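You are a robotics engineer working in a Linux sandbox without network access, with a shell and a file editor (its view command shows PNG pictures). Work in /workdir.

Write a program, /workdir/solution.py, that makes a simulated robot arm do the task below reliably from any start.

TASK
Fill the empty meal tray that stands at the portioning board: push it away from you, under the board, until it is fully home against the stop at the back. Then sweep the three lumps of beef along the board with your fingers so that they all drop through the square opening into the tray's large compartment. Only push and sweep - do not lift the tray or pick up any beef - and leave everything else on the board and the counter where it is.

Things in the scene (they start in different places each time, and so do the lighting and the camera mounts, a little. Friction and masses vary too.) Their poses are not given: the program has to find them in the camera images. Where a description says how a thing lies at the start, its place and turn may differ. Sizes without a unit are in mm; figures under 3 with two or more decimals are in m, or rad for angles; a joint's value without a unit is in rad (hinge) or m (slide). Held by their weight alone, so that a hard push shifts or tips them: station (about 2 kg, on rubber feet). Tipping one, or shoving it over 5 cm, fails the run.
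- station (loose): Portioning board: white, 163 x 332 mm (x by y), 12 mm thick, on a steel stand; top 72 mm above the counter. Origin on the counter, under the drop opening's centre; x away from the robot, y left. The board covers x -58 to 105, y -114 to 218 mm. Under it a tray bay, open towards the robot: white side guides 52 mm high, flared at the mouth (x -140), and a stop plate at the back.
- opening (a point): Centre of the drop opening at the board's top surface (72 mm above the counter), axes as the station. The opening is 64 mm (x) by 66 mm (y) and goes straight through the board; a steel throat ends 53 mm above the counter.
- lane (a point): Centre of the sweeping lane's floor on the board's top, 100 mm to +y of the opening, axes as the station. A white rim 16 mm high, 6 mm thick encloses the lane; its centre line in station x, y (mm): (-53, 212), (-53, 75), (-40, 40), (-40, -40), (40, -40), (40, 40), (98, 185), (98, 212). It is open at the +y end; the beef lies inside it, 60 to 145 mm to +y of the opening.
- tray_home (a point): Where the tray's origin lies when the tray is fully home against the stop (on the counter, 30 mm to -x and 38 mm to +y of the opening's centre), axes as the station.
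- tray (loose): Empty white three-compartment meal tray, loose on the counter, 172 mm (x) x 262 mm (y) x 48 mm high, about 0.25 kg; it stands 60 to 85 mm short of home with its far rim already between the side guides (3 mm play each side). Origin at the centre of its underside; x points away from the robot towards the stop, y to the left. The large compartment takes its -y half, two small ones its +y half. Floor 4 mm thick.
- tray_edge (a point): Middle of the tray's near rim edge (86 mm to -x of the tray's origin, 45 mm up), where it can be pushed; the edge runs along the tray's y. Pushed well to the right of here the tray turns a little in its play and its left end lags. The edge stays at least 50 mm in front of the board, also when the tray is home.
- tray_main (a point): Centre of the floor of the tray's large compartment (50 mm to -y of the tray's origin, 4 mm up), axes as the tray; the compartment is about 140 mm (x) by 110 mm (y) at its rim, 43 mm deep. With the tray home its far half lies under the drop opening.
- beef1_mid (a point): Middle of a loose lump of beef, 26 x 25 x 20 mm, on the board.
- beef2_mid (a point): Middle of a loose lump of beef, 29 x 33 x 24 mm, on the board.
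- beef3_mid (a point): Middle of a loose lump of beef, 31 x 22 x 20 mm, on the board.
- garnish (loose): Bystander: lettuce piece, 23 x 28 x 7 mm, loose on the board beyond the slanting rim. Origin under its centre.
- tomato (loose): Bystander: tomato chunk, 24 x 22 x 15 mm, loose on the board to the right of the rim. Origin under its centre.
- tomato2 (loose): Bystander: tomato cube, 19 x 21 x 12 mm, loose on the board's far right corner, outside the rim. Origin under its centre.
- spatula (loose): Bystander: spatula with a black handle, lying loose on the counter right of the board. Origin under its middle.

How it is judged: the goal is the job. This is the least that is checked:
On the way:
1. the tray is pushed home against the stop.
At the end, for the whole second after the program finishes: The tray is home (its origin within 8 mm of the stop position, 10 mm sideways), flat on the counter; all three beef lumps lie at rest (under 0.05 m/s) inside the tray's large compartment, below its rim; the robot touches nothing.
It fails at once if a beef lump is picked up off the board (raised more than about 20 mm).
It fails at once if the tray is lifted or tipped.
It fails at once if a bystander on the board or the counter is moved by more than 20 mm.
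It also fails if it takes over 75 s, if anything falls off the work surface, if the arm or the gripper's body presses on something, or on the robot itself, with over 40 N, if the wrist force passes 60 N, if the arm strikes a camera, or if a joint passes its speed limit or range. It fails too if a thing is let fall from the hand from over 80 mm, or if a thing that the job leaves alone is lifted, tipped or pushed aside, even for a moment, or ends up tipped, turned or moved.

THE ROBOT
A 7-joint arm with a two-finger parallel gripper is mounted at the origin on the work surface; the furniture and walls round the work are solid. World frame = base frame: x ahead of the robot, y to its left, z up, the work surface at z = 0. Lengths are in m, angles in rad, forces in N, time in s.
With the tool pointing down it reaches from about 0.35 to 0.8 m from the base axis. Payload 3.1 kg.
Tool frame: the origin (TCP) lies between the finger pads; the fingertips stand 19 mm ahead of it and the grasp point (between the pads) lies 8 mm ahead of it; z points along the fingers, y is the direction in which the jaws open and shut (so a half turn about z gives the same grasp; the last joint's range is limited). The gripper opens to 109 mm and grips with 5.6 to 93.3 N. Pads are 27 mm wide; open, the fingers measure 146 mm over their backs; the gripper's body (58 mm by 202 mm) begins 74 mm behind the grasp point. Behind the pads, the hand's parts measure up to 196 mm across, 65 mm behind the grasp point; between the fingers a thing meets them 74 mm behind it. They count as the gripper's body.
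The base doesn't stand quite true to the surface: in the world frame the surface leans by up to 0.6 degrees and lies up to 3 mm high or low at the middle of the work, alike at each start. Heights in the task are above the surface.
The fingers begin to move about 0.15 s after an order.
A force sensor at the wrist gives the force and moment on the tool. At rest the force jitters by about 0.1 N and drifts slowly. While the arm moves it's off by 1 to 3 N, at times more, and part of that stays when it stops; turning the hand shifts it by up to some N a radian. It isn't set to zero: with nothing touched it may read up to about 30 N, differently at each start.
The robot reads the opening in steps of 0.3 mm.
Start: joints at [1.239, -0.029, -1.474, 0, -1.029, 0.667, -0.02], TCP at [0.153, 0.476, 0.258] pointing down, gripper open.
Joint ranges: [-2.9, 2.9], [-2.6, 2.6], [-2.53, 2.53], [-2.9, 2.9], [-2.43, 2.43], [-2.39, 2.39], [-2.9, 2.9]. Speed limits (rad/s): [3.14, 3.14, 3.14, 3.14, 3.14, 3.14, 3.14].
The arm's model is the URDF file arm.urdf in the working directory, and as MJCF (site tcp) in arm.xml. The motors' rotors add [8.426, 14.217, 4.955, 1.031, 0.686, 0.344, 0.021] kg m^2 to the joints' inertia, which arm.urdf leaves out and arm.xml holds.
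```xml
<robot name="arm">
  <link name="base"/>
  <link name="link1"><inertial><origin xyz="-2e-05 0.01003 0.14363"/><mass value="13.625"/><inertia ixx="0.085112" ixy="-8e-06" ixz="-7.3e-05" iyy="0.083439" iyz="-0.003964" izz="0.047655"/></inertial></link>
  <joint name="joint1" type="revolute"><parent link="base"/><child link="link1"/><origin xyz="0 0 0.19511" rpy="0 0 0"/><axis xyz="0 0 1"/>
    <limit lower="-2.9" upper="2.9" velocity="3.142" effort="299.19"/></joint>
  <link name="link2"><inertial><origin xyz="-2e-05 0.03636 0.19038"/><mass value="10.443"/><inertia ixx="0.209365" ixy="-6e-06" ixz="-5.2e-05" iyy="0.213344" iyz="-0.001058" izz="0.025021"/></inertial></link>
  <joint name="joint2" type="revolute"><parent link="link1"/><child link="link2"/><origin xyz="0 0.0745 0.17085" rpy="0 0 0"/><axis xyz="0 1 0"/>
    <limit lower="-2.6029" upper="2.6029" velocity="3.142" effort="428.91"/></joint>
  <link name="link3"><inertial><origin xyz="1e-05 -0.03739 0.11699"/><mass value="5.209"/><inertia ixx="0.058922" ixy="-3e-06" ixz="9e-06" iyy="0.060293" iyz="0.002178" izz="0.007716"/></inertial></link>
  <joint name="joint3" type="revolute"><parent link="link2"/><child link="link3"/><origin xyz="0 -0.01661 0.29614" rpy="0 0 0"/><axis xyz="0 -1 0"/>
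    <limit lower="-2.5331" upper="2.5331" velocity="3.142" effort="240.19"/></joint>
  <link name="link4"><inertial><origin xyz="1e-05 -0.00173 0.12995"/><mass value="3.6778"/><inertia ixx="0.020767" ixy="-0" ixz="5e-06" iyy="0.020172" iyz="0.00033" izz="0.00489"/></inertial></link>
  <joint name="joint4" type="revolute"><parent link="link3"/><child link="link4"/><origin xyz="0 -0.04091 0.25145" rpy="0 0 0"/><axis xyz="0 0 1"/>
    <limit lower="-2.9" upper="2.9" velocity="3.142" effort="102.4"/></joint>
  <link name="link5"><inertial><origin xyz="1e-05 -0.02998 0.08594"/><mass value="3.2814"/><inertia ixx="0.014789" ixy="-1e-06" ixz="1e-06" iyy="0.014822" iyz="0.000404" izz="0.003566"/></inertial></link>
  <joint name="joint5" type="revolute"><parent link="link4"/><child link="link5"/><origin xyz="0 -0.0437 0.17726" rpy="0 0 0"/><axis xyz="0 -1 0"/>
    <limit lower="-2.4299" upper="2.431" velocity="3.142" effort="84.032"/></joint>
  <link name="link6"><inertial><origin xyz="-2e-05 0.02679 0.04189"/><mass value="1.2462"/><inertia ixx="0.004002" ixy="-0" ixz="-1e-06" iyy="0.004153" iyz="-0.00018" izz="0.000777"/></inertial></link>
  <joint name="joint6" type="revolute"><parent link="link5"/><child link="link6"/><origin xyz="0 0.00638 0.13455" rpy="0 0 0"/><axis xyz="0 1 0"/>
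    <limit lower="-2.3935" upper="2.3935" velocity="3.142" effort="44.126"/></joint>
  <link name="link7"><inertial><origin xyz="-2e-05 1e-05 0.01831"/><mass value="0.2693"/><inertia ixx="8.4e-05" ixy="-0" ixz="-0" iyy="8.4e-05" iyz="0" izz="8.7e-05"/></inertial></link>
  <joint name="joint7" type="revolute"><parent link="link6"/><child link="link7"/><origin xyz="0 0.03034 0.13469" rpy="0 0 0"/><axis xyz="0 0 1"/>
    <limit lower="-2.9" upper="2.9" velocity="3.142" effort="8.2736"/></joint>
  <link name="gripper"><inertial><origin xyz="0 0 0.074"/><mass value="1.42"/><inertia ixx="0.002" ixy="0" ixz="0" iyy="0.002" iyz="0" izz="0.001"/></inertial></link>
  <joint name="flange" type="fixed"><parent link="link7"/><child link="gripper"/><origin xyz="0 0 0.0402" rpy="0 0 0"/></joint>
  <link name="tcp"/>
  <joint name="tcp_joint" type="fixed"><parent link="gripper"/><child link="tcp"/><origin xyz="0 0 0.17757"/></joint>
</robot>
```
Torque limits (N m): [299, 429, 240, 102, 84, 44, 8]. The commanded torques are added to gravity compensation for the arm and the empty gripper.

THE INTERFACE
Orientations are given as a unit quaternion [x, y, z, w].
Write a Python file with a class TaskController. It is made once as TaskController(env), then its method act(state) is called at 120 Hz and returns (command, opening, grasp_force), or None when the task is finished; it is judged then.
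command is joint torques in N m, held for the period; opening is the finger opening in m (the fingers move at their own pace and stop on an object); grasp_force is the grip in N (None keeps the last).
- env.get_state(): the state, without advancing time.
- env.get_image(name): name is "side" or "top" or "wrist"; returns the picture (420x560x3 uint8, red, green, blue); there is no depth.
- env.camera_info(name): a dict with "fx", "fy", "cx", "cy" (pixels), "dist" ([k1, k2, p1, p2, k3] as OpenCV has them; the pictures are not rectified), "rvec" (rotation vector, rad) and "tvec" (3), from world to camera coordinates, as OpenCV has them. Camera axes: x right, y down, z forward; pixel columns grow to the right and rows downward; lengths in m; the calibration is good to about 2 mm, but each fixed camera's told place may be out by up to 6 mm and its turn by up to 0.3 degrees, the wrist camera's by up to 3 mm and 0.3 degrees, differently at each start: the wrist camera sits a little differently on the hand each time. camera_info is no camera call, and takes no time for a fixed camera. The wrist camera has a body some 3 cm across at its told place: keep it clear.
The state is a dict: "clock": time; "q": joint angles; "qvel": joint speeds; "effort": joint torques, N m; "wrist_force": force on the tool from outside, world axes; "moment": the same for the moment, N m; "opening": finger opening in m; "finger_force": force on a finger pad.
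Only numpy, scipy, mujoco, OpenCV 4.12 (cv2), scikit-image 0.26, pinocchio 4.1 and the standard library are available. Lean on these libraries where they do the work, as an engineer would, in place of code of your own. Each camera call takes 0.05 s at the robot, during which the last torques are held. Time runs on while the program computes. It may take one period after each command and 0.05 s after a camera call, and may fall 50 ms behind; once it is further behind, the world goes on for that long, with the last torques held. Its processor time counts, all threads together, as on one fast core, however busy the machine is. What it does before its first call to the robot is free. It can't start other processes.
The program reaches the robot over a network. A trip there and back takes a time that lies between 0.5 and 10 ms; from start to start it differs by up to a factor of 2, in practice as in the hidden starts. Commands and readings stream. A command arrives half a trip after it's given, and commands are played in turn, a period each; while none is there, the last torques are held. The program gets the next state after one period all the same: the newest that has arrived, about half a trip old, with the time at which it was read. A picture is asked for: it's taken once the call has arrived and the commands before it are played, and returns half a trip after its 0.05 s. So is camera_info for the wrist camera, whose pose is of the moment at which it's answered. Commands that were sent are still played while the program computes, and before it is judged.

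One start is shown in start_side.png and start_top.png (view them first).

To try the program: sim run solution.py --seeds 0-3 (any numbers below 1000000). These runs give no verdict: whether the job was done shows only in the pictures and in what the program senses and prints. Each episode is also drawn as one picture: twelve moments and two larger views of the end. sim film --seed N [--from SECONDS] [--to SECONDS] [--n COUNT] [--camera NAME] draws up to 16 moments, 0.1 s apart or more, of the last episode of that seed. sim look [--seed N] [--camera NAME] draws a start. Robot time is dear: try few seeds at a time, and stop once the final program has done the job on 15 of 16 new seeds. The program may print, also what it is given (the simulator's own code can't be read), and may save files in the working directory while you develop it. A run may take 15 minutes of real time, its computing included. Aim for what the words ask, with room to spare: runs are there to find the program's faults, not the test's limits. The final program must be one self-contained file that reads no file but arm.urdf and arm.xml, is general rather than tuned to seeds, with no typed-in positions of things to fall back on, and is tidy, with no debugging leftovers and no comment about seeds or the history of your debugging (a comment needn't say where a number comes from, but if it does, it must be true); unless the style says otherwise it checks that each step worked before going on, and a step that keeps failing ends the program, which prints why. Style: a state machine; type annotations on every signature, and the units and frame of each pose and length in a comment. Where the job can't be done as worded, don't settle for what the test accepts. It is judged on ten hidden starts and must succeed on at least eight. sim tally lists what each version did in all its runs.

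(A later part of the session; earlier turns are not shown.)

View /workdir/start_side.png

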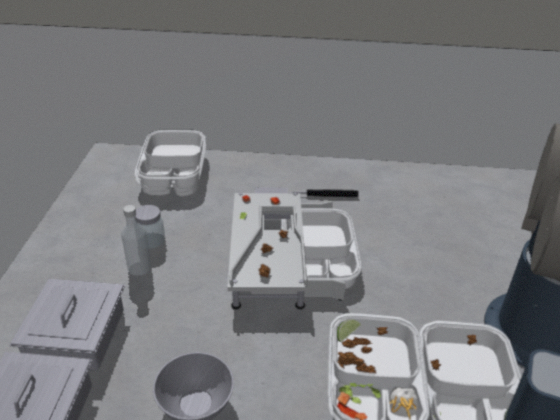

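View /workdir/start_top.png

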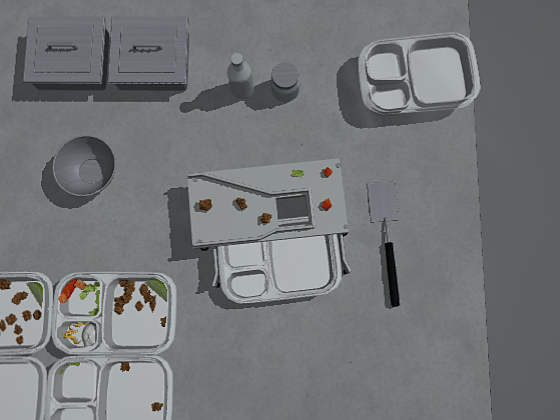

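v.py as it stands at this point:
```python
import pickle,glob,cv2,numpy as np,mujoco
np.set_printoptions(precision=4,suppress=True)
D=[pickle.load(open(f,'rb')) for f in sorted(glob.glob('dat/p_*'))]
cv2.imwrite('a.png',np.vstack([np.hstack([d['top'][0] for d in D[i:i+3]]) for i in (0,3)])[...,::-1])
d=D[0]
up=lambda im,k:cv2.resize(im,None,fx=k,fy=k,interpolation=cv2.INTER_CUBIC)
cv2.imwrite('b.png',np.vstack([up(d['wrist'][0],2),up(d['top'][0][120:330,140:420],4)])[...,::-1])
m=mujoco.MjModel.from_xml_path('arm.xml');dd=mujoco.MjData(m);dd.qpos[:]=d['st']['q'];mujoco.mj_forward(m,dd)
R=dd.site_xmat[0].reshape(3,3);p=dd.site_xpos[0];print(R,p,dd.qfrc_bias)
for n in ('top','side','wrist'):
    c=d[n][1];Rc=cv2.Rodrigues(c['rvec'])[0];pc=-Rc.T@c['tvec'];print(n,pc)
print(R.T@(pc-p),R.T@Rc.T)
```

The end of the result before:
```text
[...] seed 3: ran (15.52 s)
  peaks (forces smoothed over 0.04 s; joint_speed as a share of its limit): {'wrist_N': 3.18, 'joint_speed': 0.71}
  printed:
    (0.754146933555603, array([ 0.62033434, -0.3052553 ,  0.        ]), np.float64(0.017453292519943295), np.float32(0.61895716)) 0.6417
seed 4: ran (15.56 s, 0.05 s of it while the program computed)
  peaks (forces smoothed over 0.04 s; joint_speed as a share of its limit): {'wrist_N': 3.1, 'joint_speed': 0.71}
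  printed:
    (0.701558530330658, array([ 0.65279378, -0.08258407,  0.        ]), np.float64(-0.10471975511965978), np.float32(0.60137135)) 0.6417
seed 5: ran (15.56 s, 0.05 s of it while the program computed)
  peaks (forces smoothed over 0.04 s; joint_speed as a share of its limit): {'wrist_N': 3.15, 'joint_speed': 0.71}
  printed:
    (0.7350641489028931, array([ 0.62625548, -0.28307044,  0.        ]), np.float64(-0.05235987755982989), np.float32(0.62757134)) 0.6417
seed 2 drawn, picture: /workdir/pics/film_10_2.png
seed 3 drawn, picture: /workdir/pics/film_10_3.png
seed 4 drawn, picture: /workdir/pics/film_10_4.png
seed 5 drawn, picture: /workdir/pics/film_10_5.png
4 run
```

```bash
cd /workdir; cat > v.py <<'E'
import pickle,glob,cv2,numpy as np
np.set_printoptions(precision=2,suppress=True,linewidth=200)
D=[pickle.load(open(f,'rb')) for f in sorted(glob.glob('dat/q_*'))]
cv2.imwrite('a.png',np.vstack([np.hstack([v[1] for v in d['views'][1:4]]) for d in D])[...,::-1])
up=lambda im,k:cv2.resize(im,None,fx=k,fy=k,interpolation=cv2.INTER_CUBIC)
V=D[0]['views']
g=lambda im:((im/255.)**.6*255).astype(np.uint8)
cv2.imwrite('b.png',g(np.vstack([np.hstack([up(V[4][1][:,70:490],2),up(V[7][1][:,70:490],2)]),np.hstack([up(V[5][1][90:300,170:380],4),up(V[8][1][90:300,170:380],4)])]))[...,::-1])
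L=D[0]['log']
for l in L[::25]: print('%.2f'%l['clock'],(l['tcp']-l['ref'])*1e3,l['tau'],l['qvel'],l['wrist_force']-L[0]['wrist_force'],round(l['opening'],4))
print(L[-1]['q'])
E
python v.py
```

View /workdir/a.png

View /workdir/b.png

```text
0.00 [0. 0. 0.] [  33.32 -127.38  -37.54   -2.82   -1.53   -2.02    0.05] [ 0.  0. -0. -0. -0. -0.  0.] [0. 0. 0.] 0.1093
0.26 [-0.88 -0.44  0.16] [ 4.97 -8.28 -3.28 -1.6  -0.28 -0.83  0.06] [ 0.02 -0.05 -0.06 -0.03  0.   -0.06 -0.  ] [-0.15  0.03 -0.09] 0.1091
0.47 [-0.42  0.28  0.08] [-5.1  -5.72 -3.52 -1.24 -0.78 -0.73  0.06] [ 0.   -0.04 -0.04 -0.   -0.   -0.04 -0.  ] [-0.11 -0.11  0.05] 0.1091
0.68 [0.6  0.1  0.15] [ -6.16 -10.07  -5.42  -0.03  -1.1   -0.88   0.07] [-0.01 -0.   -0.    0.   -0.01  0.   -0.  ] [ 0.12 -0.83  0.34] 0.1091
0.88 [0.37 0.81 0.12] [-12.65 -23.13  -9.14   0.43  -1.96  -0.7    0.08] [-0.11 -0.15 -0.13 -0.   -0.07 -0.05 -0.  ] [-0.27  1.42  0.1 ] 0.098
1.09 [-0.69  2.74  0.29] [-18.93 -28.12  -9.93   0.95  -2.26  -0.71   0.07] [-0.33 -0.41 -0.36  0.   -0.19 -0.14 -0.  ] [ 0.04  1.01 -0.68] 0.0571
1.30 [-2.12  5.47  0.51] [-25.8  -20.27  -6.83   0.74  -2.13  -0.63  -0.17] [-0.69 -0.64 -0.53  0.01 -0.31 -0.2  -0.01] [-0.68  0.65  0.09] 0.0169
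1.51 [-3.02  7.83  0.5 ] [-31.69   4.35  -0.99   0.95  -1.45  -0.58  -0.26] [-1.17 -0.65 -0.51  0.   -0.33 -0.18 -0.45] [-1.05  0.24 -1.27] 0.012
1.72 [-3.59  9.54  0.2 ] [-23.04  37.61   5.26   1.22  -0.25  -0.53  -0.31] [-1.64 -0.28 -0.23  0.01 -0.14 -0.09 -0.75] [ 1.43 -0.02  1.71] 0.012
1.93 [-6.15 10.   -0.59] [ 2.72 58.54 16.12  1.56  3.09  0.18 -0.26] [-1.67  0.38  0.2   0.    0.2  -0.   -0.75] [-0.07 -1.47 -0.83] 0.012
2.13 [-4.23  9.7  -0.08] [14.61 26.84 10.42  1.56  1.56  1.13 -0.17] [-1.23  0.86  0.61 -0.    0.46  0.22 -0.39] [-0.04 -1.3   1.07] 0.012
2.34 [-4.38  7.49  0.33] [12.49  0.68  4.87  1.    0.8   1.01 -0.12] [-0.75  0.92  0.76 -0.    0.45  0.29 -0.04] [ 1.19 -0.5  -0.52] 0.012
2.55 [-3.22  4.86  0.12] [  8.45 -13.05  -0.29   0.35   0.42   0.94   0.1 ] [-0.41  0.71  0.66 -0.    0.33  0.27  0.  ] [-0.33 -1.73  0.41] 0.012
2.76 [-1.64  2.46 -0.01] [  4.55 -17.    -3.46  -0.28   0.26   0.83   0.16] [-0.18  0.4   0.4  -0.    0.18  0.17  0.15] [ 1.03 -1.12  0.31] 0.012
2.97 [-0.3   0.69  0.05] [ 0.9  -9.67 -1.63 -0.98  0.58  0.73  0.13] [-0.05  0.11  0.11 -0.    0.05  0.05  0.07] [ 0.66 -1.17 -0.43] 0.012
3.17 [ 0.37 -0.02  0.1 ] [-4.06  5.83  3.1  -1.53  1.15  0.7   0.13] [-0.    0.    0.   -0.01  0.    0.    0.  ] [0.03 0.01 0.04] 0.012
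3.38 [ 0.2  -0.38  0.08] [-1.75  1.74  0.92 -1.46  0.89  0.67  0.12] [ 0.  0.  0.  0. -0. -0. -0.] [-0.01 -0.4   0.08] 0.012
3.65 [ 0.19 -0.38  0.06] [ 0.78 -3.27 -1.03 -1.44  0.64  0.63  0.11] [ 0. -0. -0.  0. -0. -0.  0.] [ 0.05 -0.42  0.03] 0.012
3.86 [-0.61  0.01 -0.03] [ 4.08 18.67  7.57 -1.38  1.75  0.73 -0.22] [-0.    0.04  0.04  0.    0.01  0.01 -0.03] [-0.71  0.13 -0.07] 0.012
4.07 [-1.11  0.45 -0.25] [ 3.78 18.6   8.06 -1.48  1.71  0.78 -0.4 ] [ 0.01  0.19  0.21 -0.    0.08  0.11 -0.88] [-0.01 -0.5   0.05] 0.012
4.28 [-1.71  0.89 -0.28] [ 4.   15.87  7.58 -1.61  1.62  0.81 -0.5 ] [ 0.01  0.32  0.37  0.    0.14  0.19 -1.5 ] [0.62 0.03 0.27] 0.012
4.48 [-2.02  1.07 -0.25] [ 4.45 10.14  4.92 -1.69  1.36  0.85 -0.51] [ 0.01  0.39  0.47  0.    0.17  0.25 -1.8 ] [-0.17  0.64  0.29] 0.012
4.69 [-1.96  0.79 -0.21] [ 4.29  2.01  2.11 -1.42  1.01  0.81 -0.42] [ 0.01  0.37  0.45 -0.    0.17  0.25 -1.63] [ 0.56 -0.02  0.62] 0.012
4.90 [-1.32  0.5  -0.11] [ 4.5  -4.22 -0.28 -1.23  0.83  0.71 -0.27] [ 0.    0.25  0.31 -0.    0.11  0.18 -1.07] [-0.21  0.55 -0.38] 0.012
5.11 [-0.45  0.12  0.09] [ 4.   -3.13 -0.81 -1.17  0.78  0.66 -0.13] [ 0.    0.09  0.11  0.    0.04  0.06 -0.36] [ 0.31 -0.59 -0.02] 0.012
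5.32 [ 0.04 -0.14  0.12] [ 3.95  6.19  3.28 -1.04  1.18  0.7  -0.1 ] [ 0.  0.  0.  0.  0.  0. -0.] [-0.31  0.16  0.06] 0.012
5.53 [ 0.09 -0.16  0.07] [ 4.26  4.93  1.68 -0.86  1.02  0.68  0.02] [-0. -0.  0. -0.  0. -0. -0.] [-0.09  0.2  -0.13] 0.012
5.78 [ 0.09 -0.16  0.07] [ 3.52  1.97  0.21 -0.78  0.87  0.62  0.14] [ 0. -0.  0.  0.  0. -0.  0.] [-0.13  0.2  -0.09] 0.012
5.99 [ 0.1  -0.31  0.07] [ 4.98 -7.13 -2.63 -0.58  0.6   0.52  0.18] [ 0.    0.   -0.    0.    0.    0.    0.11] [-0.43  0.24 -0.06] 0.012
6.20 [ 0.1  -0.43  0.24] [ 5.86 -8.33 -4.1  -0.33 -0.31 -0.03  0.26] [ 0.02 -0.03 -0.03 -0.   -0.    0.    0.38] [-0.32 -0.46  0.14] 0.012
6.41 [-0.4  -0.49  0.33] [ 6.42 -9.68 -4.25 -0.19 -1.44 -0.88  0.36] [ 0.04 -0.05 -0.06  0.   -0.03 -0.04  0.83] [ 0.59  0.48 -0.39] 0.012
6.62 [-0.2  -0.91  0.09] [ 5.72 -9.16 -4.24 -0.05 -1.22 -0.72  0.46] [ 0.07 -0.07 -0.09  0.   -0.04 -0.06  1.32] [0.18 0.22 0.38] 0.012
6.83 [-0.08 -1.23 -0.02] [ 5.67 -9.67 -3.78  0.13 -1.2  -0.74  0.54] [ 0.09 -0.09 -0.11 -0.   -0.05 -0.06  1.75] [-0.12 -0.29 -0.51] 0.012
7.03 [-0.   -1.44  0.05] [ 5.41 -6.97 -4.    0.25 -1.26 -0.73  0.58] [ 0.1  -0.1  -0.12 -0.   -0.05 -0.06  2.03] [ 0.49 -1.   -0.31] 0.012
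7.24 [-0.02 -1.49  0.01] [ 4.23 -6.05 -3.65  0.33 -1.24 -0.73  0.58] [ 0.11 -0.1  -0.12 -0.   -0.05 -0.06  2.15] [ 0.74 -0.29 -0.53] 0.012
7.45 [-0.03 -1.42 -0.01] [ 4.64 -6.23 -3.65  0.46 -1.22 -0.72  0.54] [ 0.11 -0.09 -0.1   0.   -0.04 -0.06  2.08] [ 0.01 -0.26  0.24] 0.012
7.66 [-0.03 -1.25  0.01] [ 3.62 -6.12 -3.17  0.54 -1.15 -0.72  0.47] [ 0.1  -0.07 -0.08 -0.   -0.03 -0.05  1.82] [-0.92 -1.23 -0.26] 0.012
7.87 [-0.05 -0.99 -0.02] [ 3.16 -5.39 -3.07  0.63 -1.16 -0.72  0.37] [ 0.08 -0.05 -0.06  0.   -0.02 -0.03  1.43] [-0.72 -1.48  0.64] 0.012
8.07 [-0.06 -0.69 -0.03] [ 2.74 -5.7  -2.99  0.72 -1.14 -0.72  0.27] [ 0.05 -0.03 -0.04  0.   -0.02 -0.02  0.94] [ 0.02 -0.82  0.26] 0.012
8.28 [-0.04 -0.38 -0.03] [ 2.95 -5.67 -2.91  0.85 -1.13 -0.71  0.18] [ 0.03 -0.02 -0.02  0.   -0.01 -0.01  0.46] [-0.61 -0.36  0.31] 0.012
8.49 [-0.05 -0.14  0.01] [ 3.74 -5.56 -3.68  1.04 -1.22 -0.7   0.12] [ 0.01 -0.   -0.    0.   -0.   -0.    0.1 ] [-0.47 -0.68 -0.21] 0.012
8.70 [-0.03 -0.07  0.01] [ 4.18 -6.73 -3.55  1.23 -1.21 -0.7   0.09] [ 0. -0.  0. -0.  0. -0. -0.] [-0.51 -0.65 -0.2 ] 0.012
8.91 [-0.04 -0.07 -0.  ] [ 4.27 -7.28 -3.18  1.35 -1.15 -0.71  0.02] [-0.  0. -0. -0.  0. -0. -0.] [-0.53 -0.62 -0.19] 0.012
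9.17 [-0.04 -0.07 -0.01] [ 3.85 -6.45 -3.19  1.41 -1.11 -0.71 -0.05] [-0.  0.  0.  0. -0. -0.  0.] [-0.44 -0.6  -0.15] 0.012
9.38 [-0.03 -0.58  0.89] [  8.39  -3.87 -11.27   1.98  -0.96  -0.99  -0.06] [ 0.04 -0.   -0.11  0.   -0.   -0.1  -0.  ] [-0.88 -1.01  1.17] 0.012
9.58 [-1.36 -0.54  2.11] [ 6.84 -1.88 -7.79  1.59  1.47 -0.94  0.1 ] [ 0.1   0.   -0.28 -0.    0.03 -0.25  0.  ] [-0.84 -1.22  1.44] 0.012
9.79 [-0.39 -1.04  3.68] [ 3.12 10.25 -1.08  1.13  1.2  -0.65  0.17] [ 0.1   0.04 -0.27  0.    0.08 -0.24  0.15] [-0.81  0.    0.21] 0.012
10.00 [-0.06 -0.49  1.78] [ 0.38  2.43  2.44  0.59  1.32 -0.53  0.14] [ 0.05  0.03 -0.11  0.    0.04 -0.11  0.09] [-0.49 -0.36 -1.21] 0.012
10.21 [0.14 0.1  0.09] [ 4.45  6.14 -2.79  0.79  1.24 -0.73  0.13] [ 0.    0.01 -0.01 -0.    0.   -0.01  0.01] [-0.48 -0.66 -0.02] 0.012
10.42 [-0.03  0.3  -0.51] [ 3.78  4.98 -1.69  0.58  1.23 -0.66  0.12] [-0.  0. -0. -0. -0. -0.  0.] [-0.72 -0.87 -0.1 ] 0.012
10.68 [ 0.07  0.31 -0.4 ] [ 1.85  4.12 -0.37  0.29  1.15 -0.54  0.11] [ 0.  0. -0.  0.  0. -0.  0.] [-0.54 -0.62 -0.03] 0.012
10.99 [ 0.06  0.31 -0.39] [ 0.78  3.61  1.09  0.13  1.18 -0.47  0.09] [ 0. -0.  0. -0. -0. -0.  0.] [-0.51 -0.61 -0.02] 0.012
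11.20 [ 0.06  0.8  -0.37] [-7.05  7.54  4.26 -0.52  1.38 -0.35  0.07] [-0.01 -0.    0.    0.   -0.   -0.   -0.  ] [-0.54 -0.34  0.08] 0.0105
11.41 [ 0.69  0.66 -0.04] [-6.24  7.94  4.   -0.63  1.18  0.25 -0.04] [-0.04  0.02  0.03 -0.    0.01  0.    0.  ] [-0.4  -0.1  -0.08] 0.0005
11.62 [1.24 0.78 0.01] [-6.76  9.1   4.04 -0.87  1.22  0.83 -0.17] [-0.08  0.04  0.05 -0.    0.02  0.04 -0.1 ] [-0.19 -0.25 -0.04] 0.0005
11.82 [ 0.34  1.41 -0.  ] [-6.36  9.66  4.12 -1.07  1.21  0.73 -0.16] [-0.12  0.07  0.08  0.    0.03  0.05 -0.15] [-0.39 -0.2  -0.49] 0.0005
12.03 [ 0.04  1.82 -0.05] [-6.06  8.8   4.27 -1.19  1.24  0.74 -0.16] [-0.14  0.09  0.11 -0.    0.04  0.06 -0.15] [-0.21 -0.45 -0.32] 0.0005
12.24 [ 0.01  1.95 -0.01] [-4.31  8.21  4.26 -1.29  1.25  0.74 -0.16] [-0.15  0.11  0.13  0.    0.04  0.07 -0.15] [-0.54 -0.43  0.6 ] 0.0005
12.45 [ 0.02  1.87 -0.01] [-3.51  6.7   3.82 -1.37  1.2   0.75 -0.16] [-0.14  0.11  0.14 -0.    0.05  0.07 -0.14] [-0.04 -0.65 -0.31] 0.0005
12.66 [0.01 1.58 0.  ] [-2.72  6.84  3.15 -1.44  1.13  0.76 -0.15] [-0.12  0.1   0.13 -0.    0.04  0.06 -0.12] [-0.55 -0.66  0.26] 0.0005
12.87 [0.01 1.19 0.  ] [-2.22  5.13  2.31 -1.59  1.07  0.75 -0.15] [-0.09  0.08  0.1   0.    0.03  0.05 -0.08] [-0.51 -0.67 -0.17] 0.0005
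13.07 [-0.08  0.52  0.02] [-1.94  4.42  2.32 -1.25  1.09  0.73 -0.14] [-0.05  0.05  0.06 -0.    0.02  0.03 -0.05] [-0.47 -0.99  0.11] 0.0005
13.28 [-0.07  0.11  0.02] [-2.96  5.    2.58 -1.19  1.09  0.71 -0.13] [-0.02  0.02  0.02 -0.    0.01  0.01 -0.02] [-0.54 -1.03  0.07] 0.0005
13.49 [-0.04 -0.11 -0.  ] [-4.23  6.96  3.28 -1.22  1.13  0.74 -0.13] [-0.  0.  0.  0.  0.  0.  0.] [-0.3  -0.42 -0.05] 0.0005
13.70 [-0.02 -0.13  0.01] [-4.19  6.56  3.27 -1.15  1.16  0.72 -0.13] [ 0.  0. -0.  0.  0.  0.  0.] [-0.34 -0.42 -0.05] 0.0005
13.91 [-0.03 -0.13  0.01] [-3.66  6.61  3.04 -1.03  1.15  0.71 -0.12] [-0. -0. -0.  0. -0. -0. -0.] [-0.35 -0.38 -0.08] 0.0005
[-0.45  0.57 -1.06 -0.   -0.73  0.78  1.11]
```

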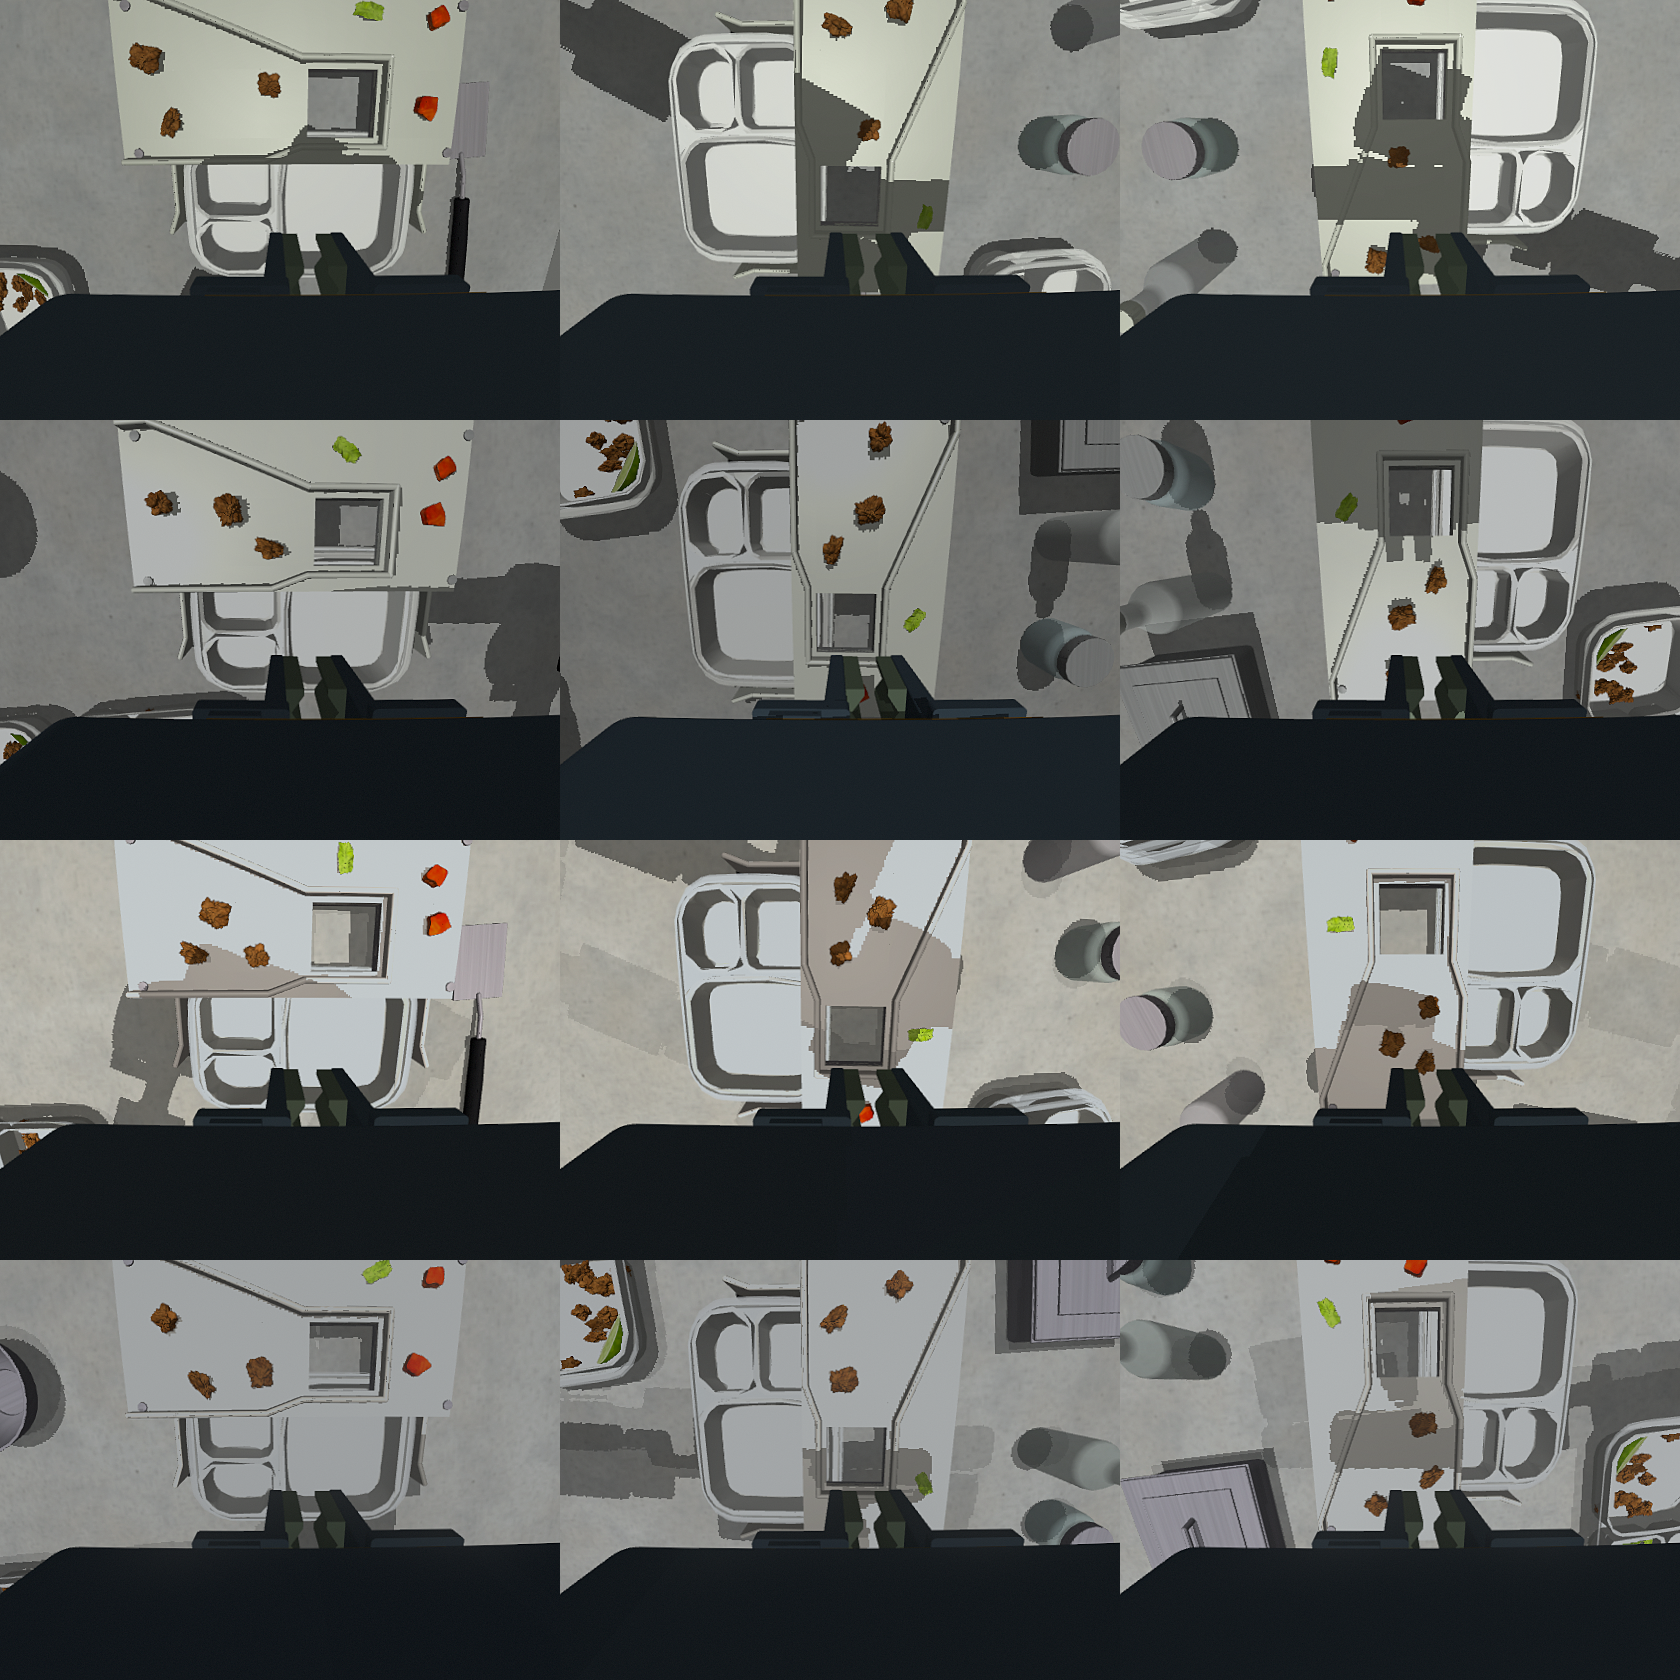

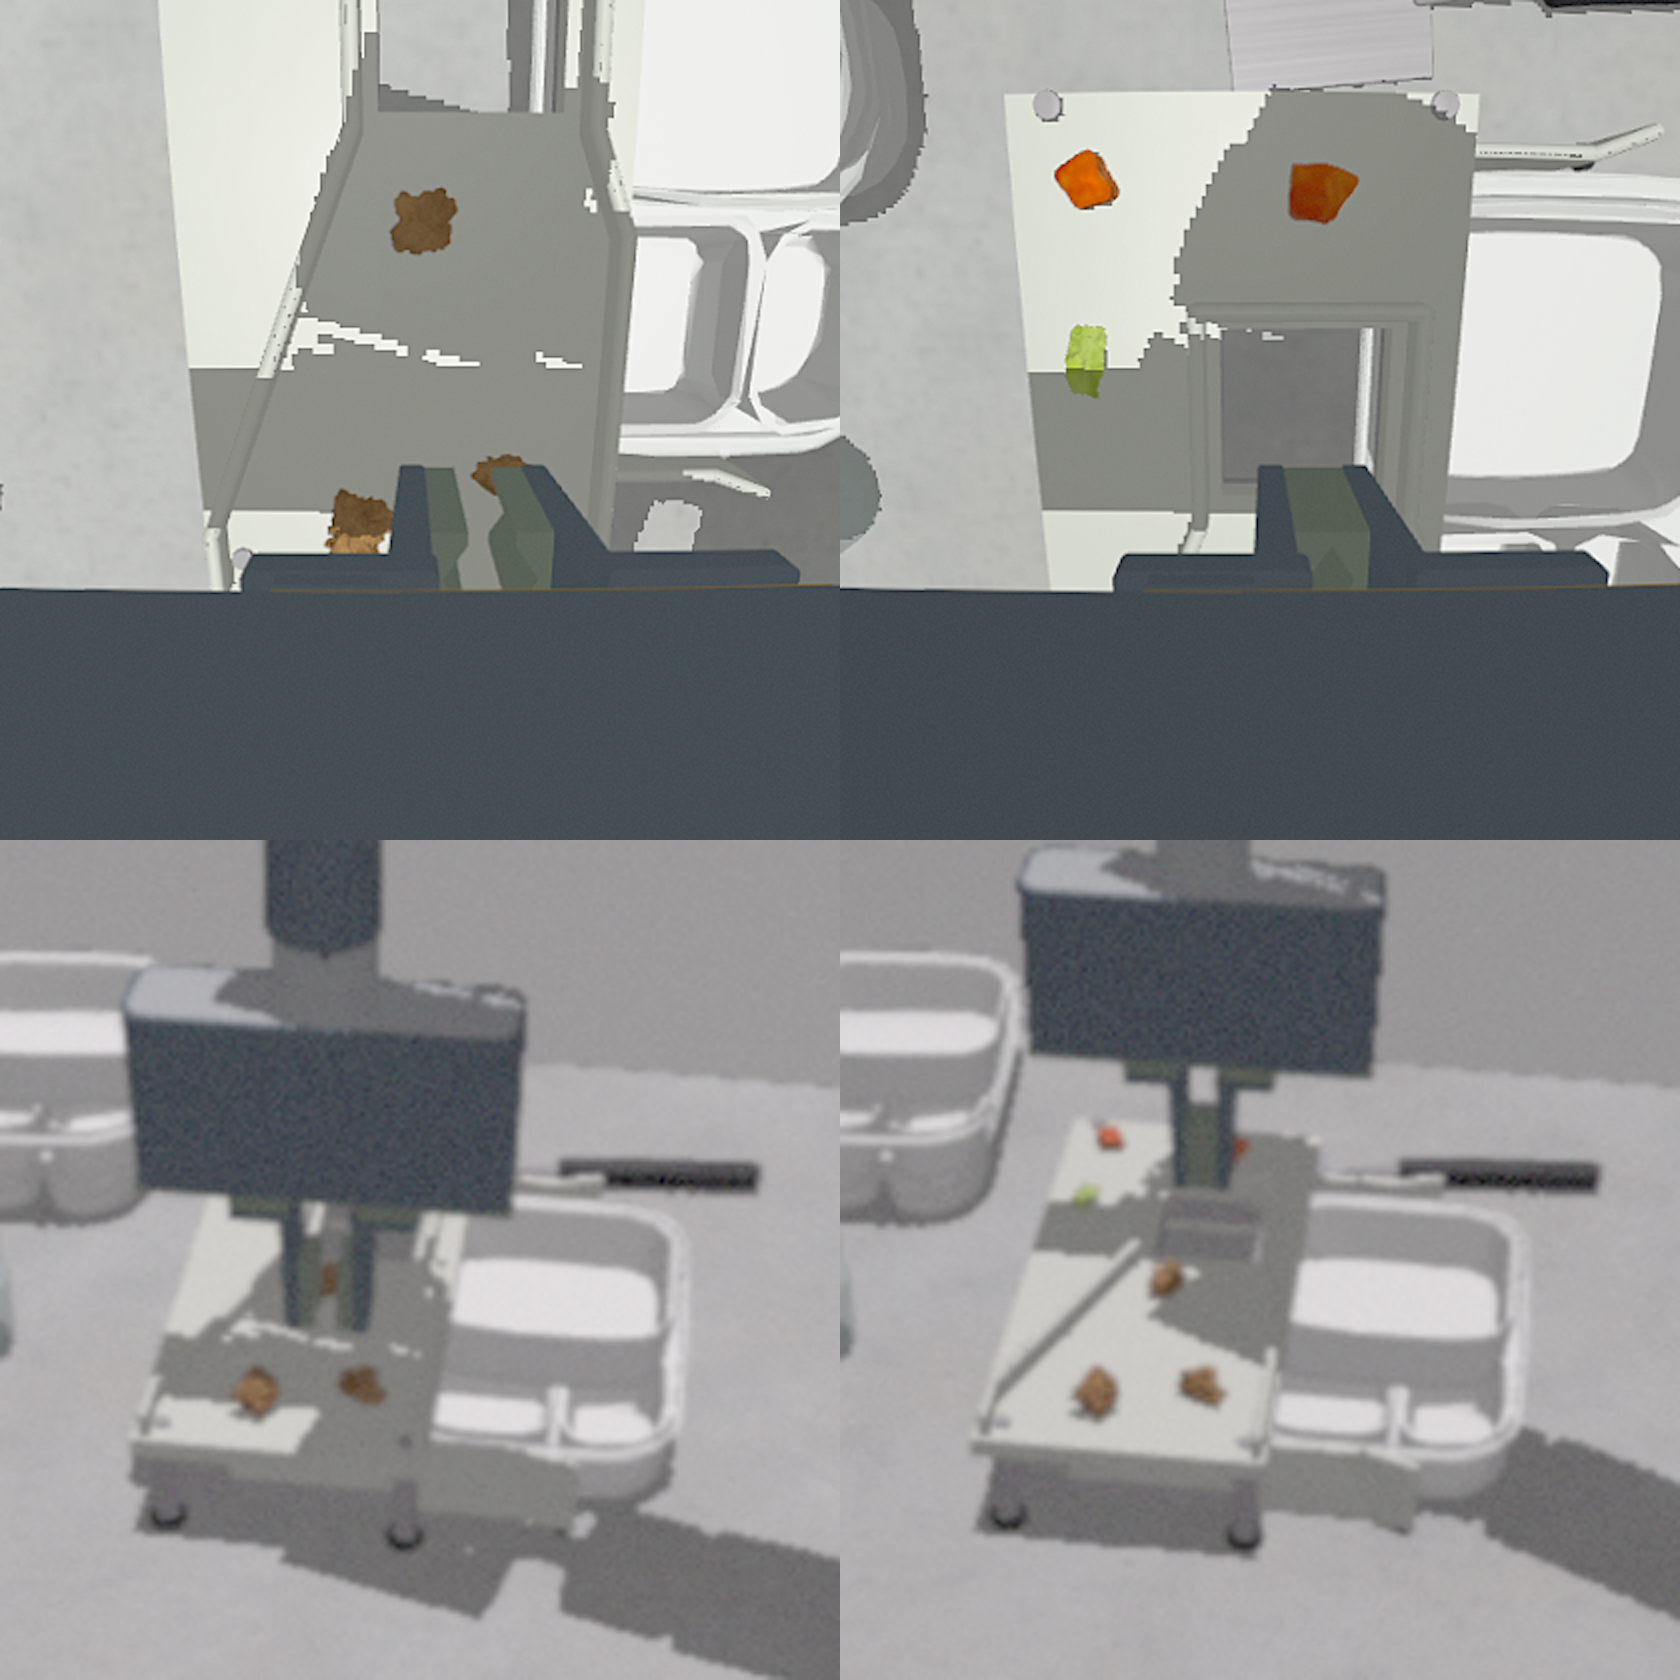

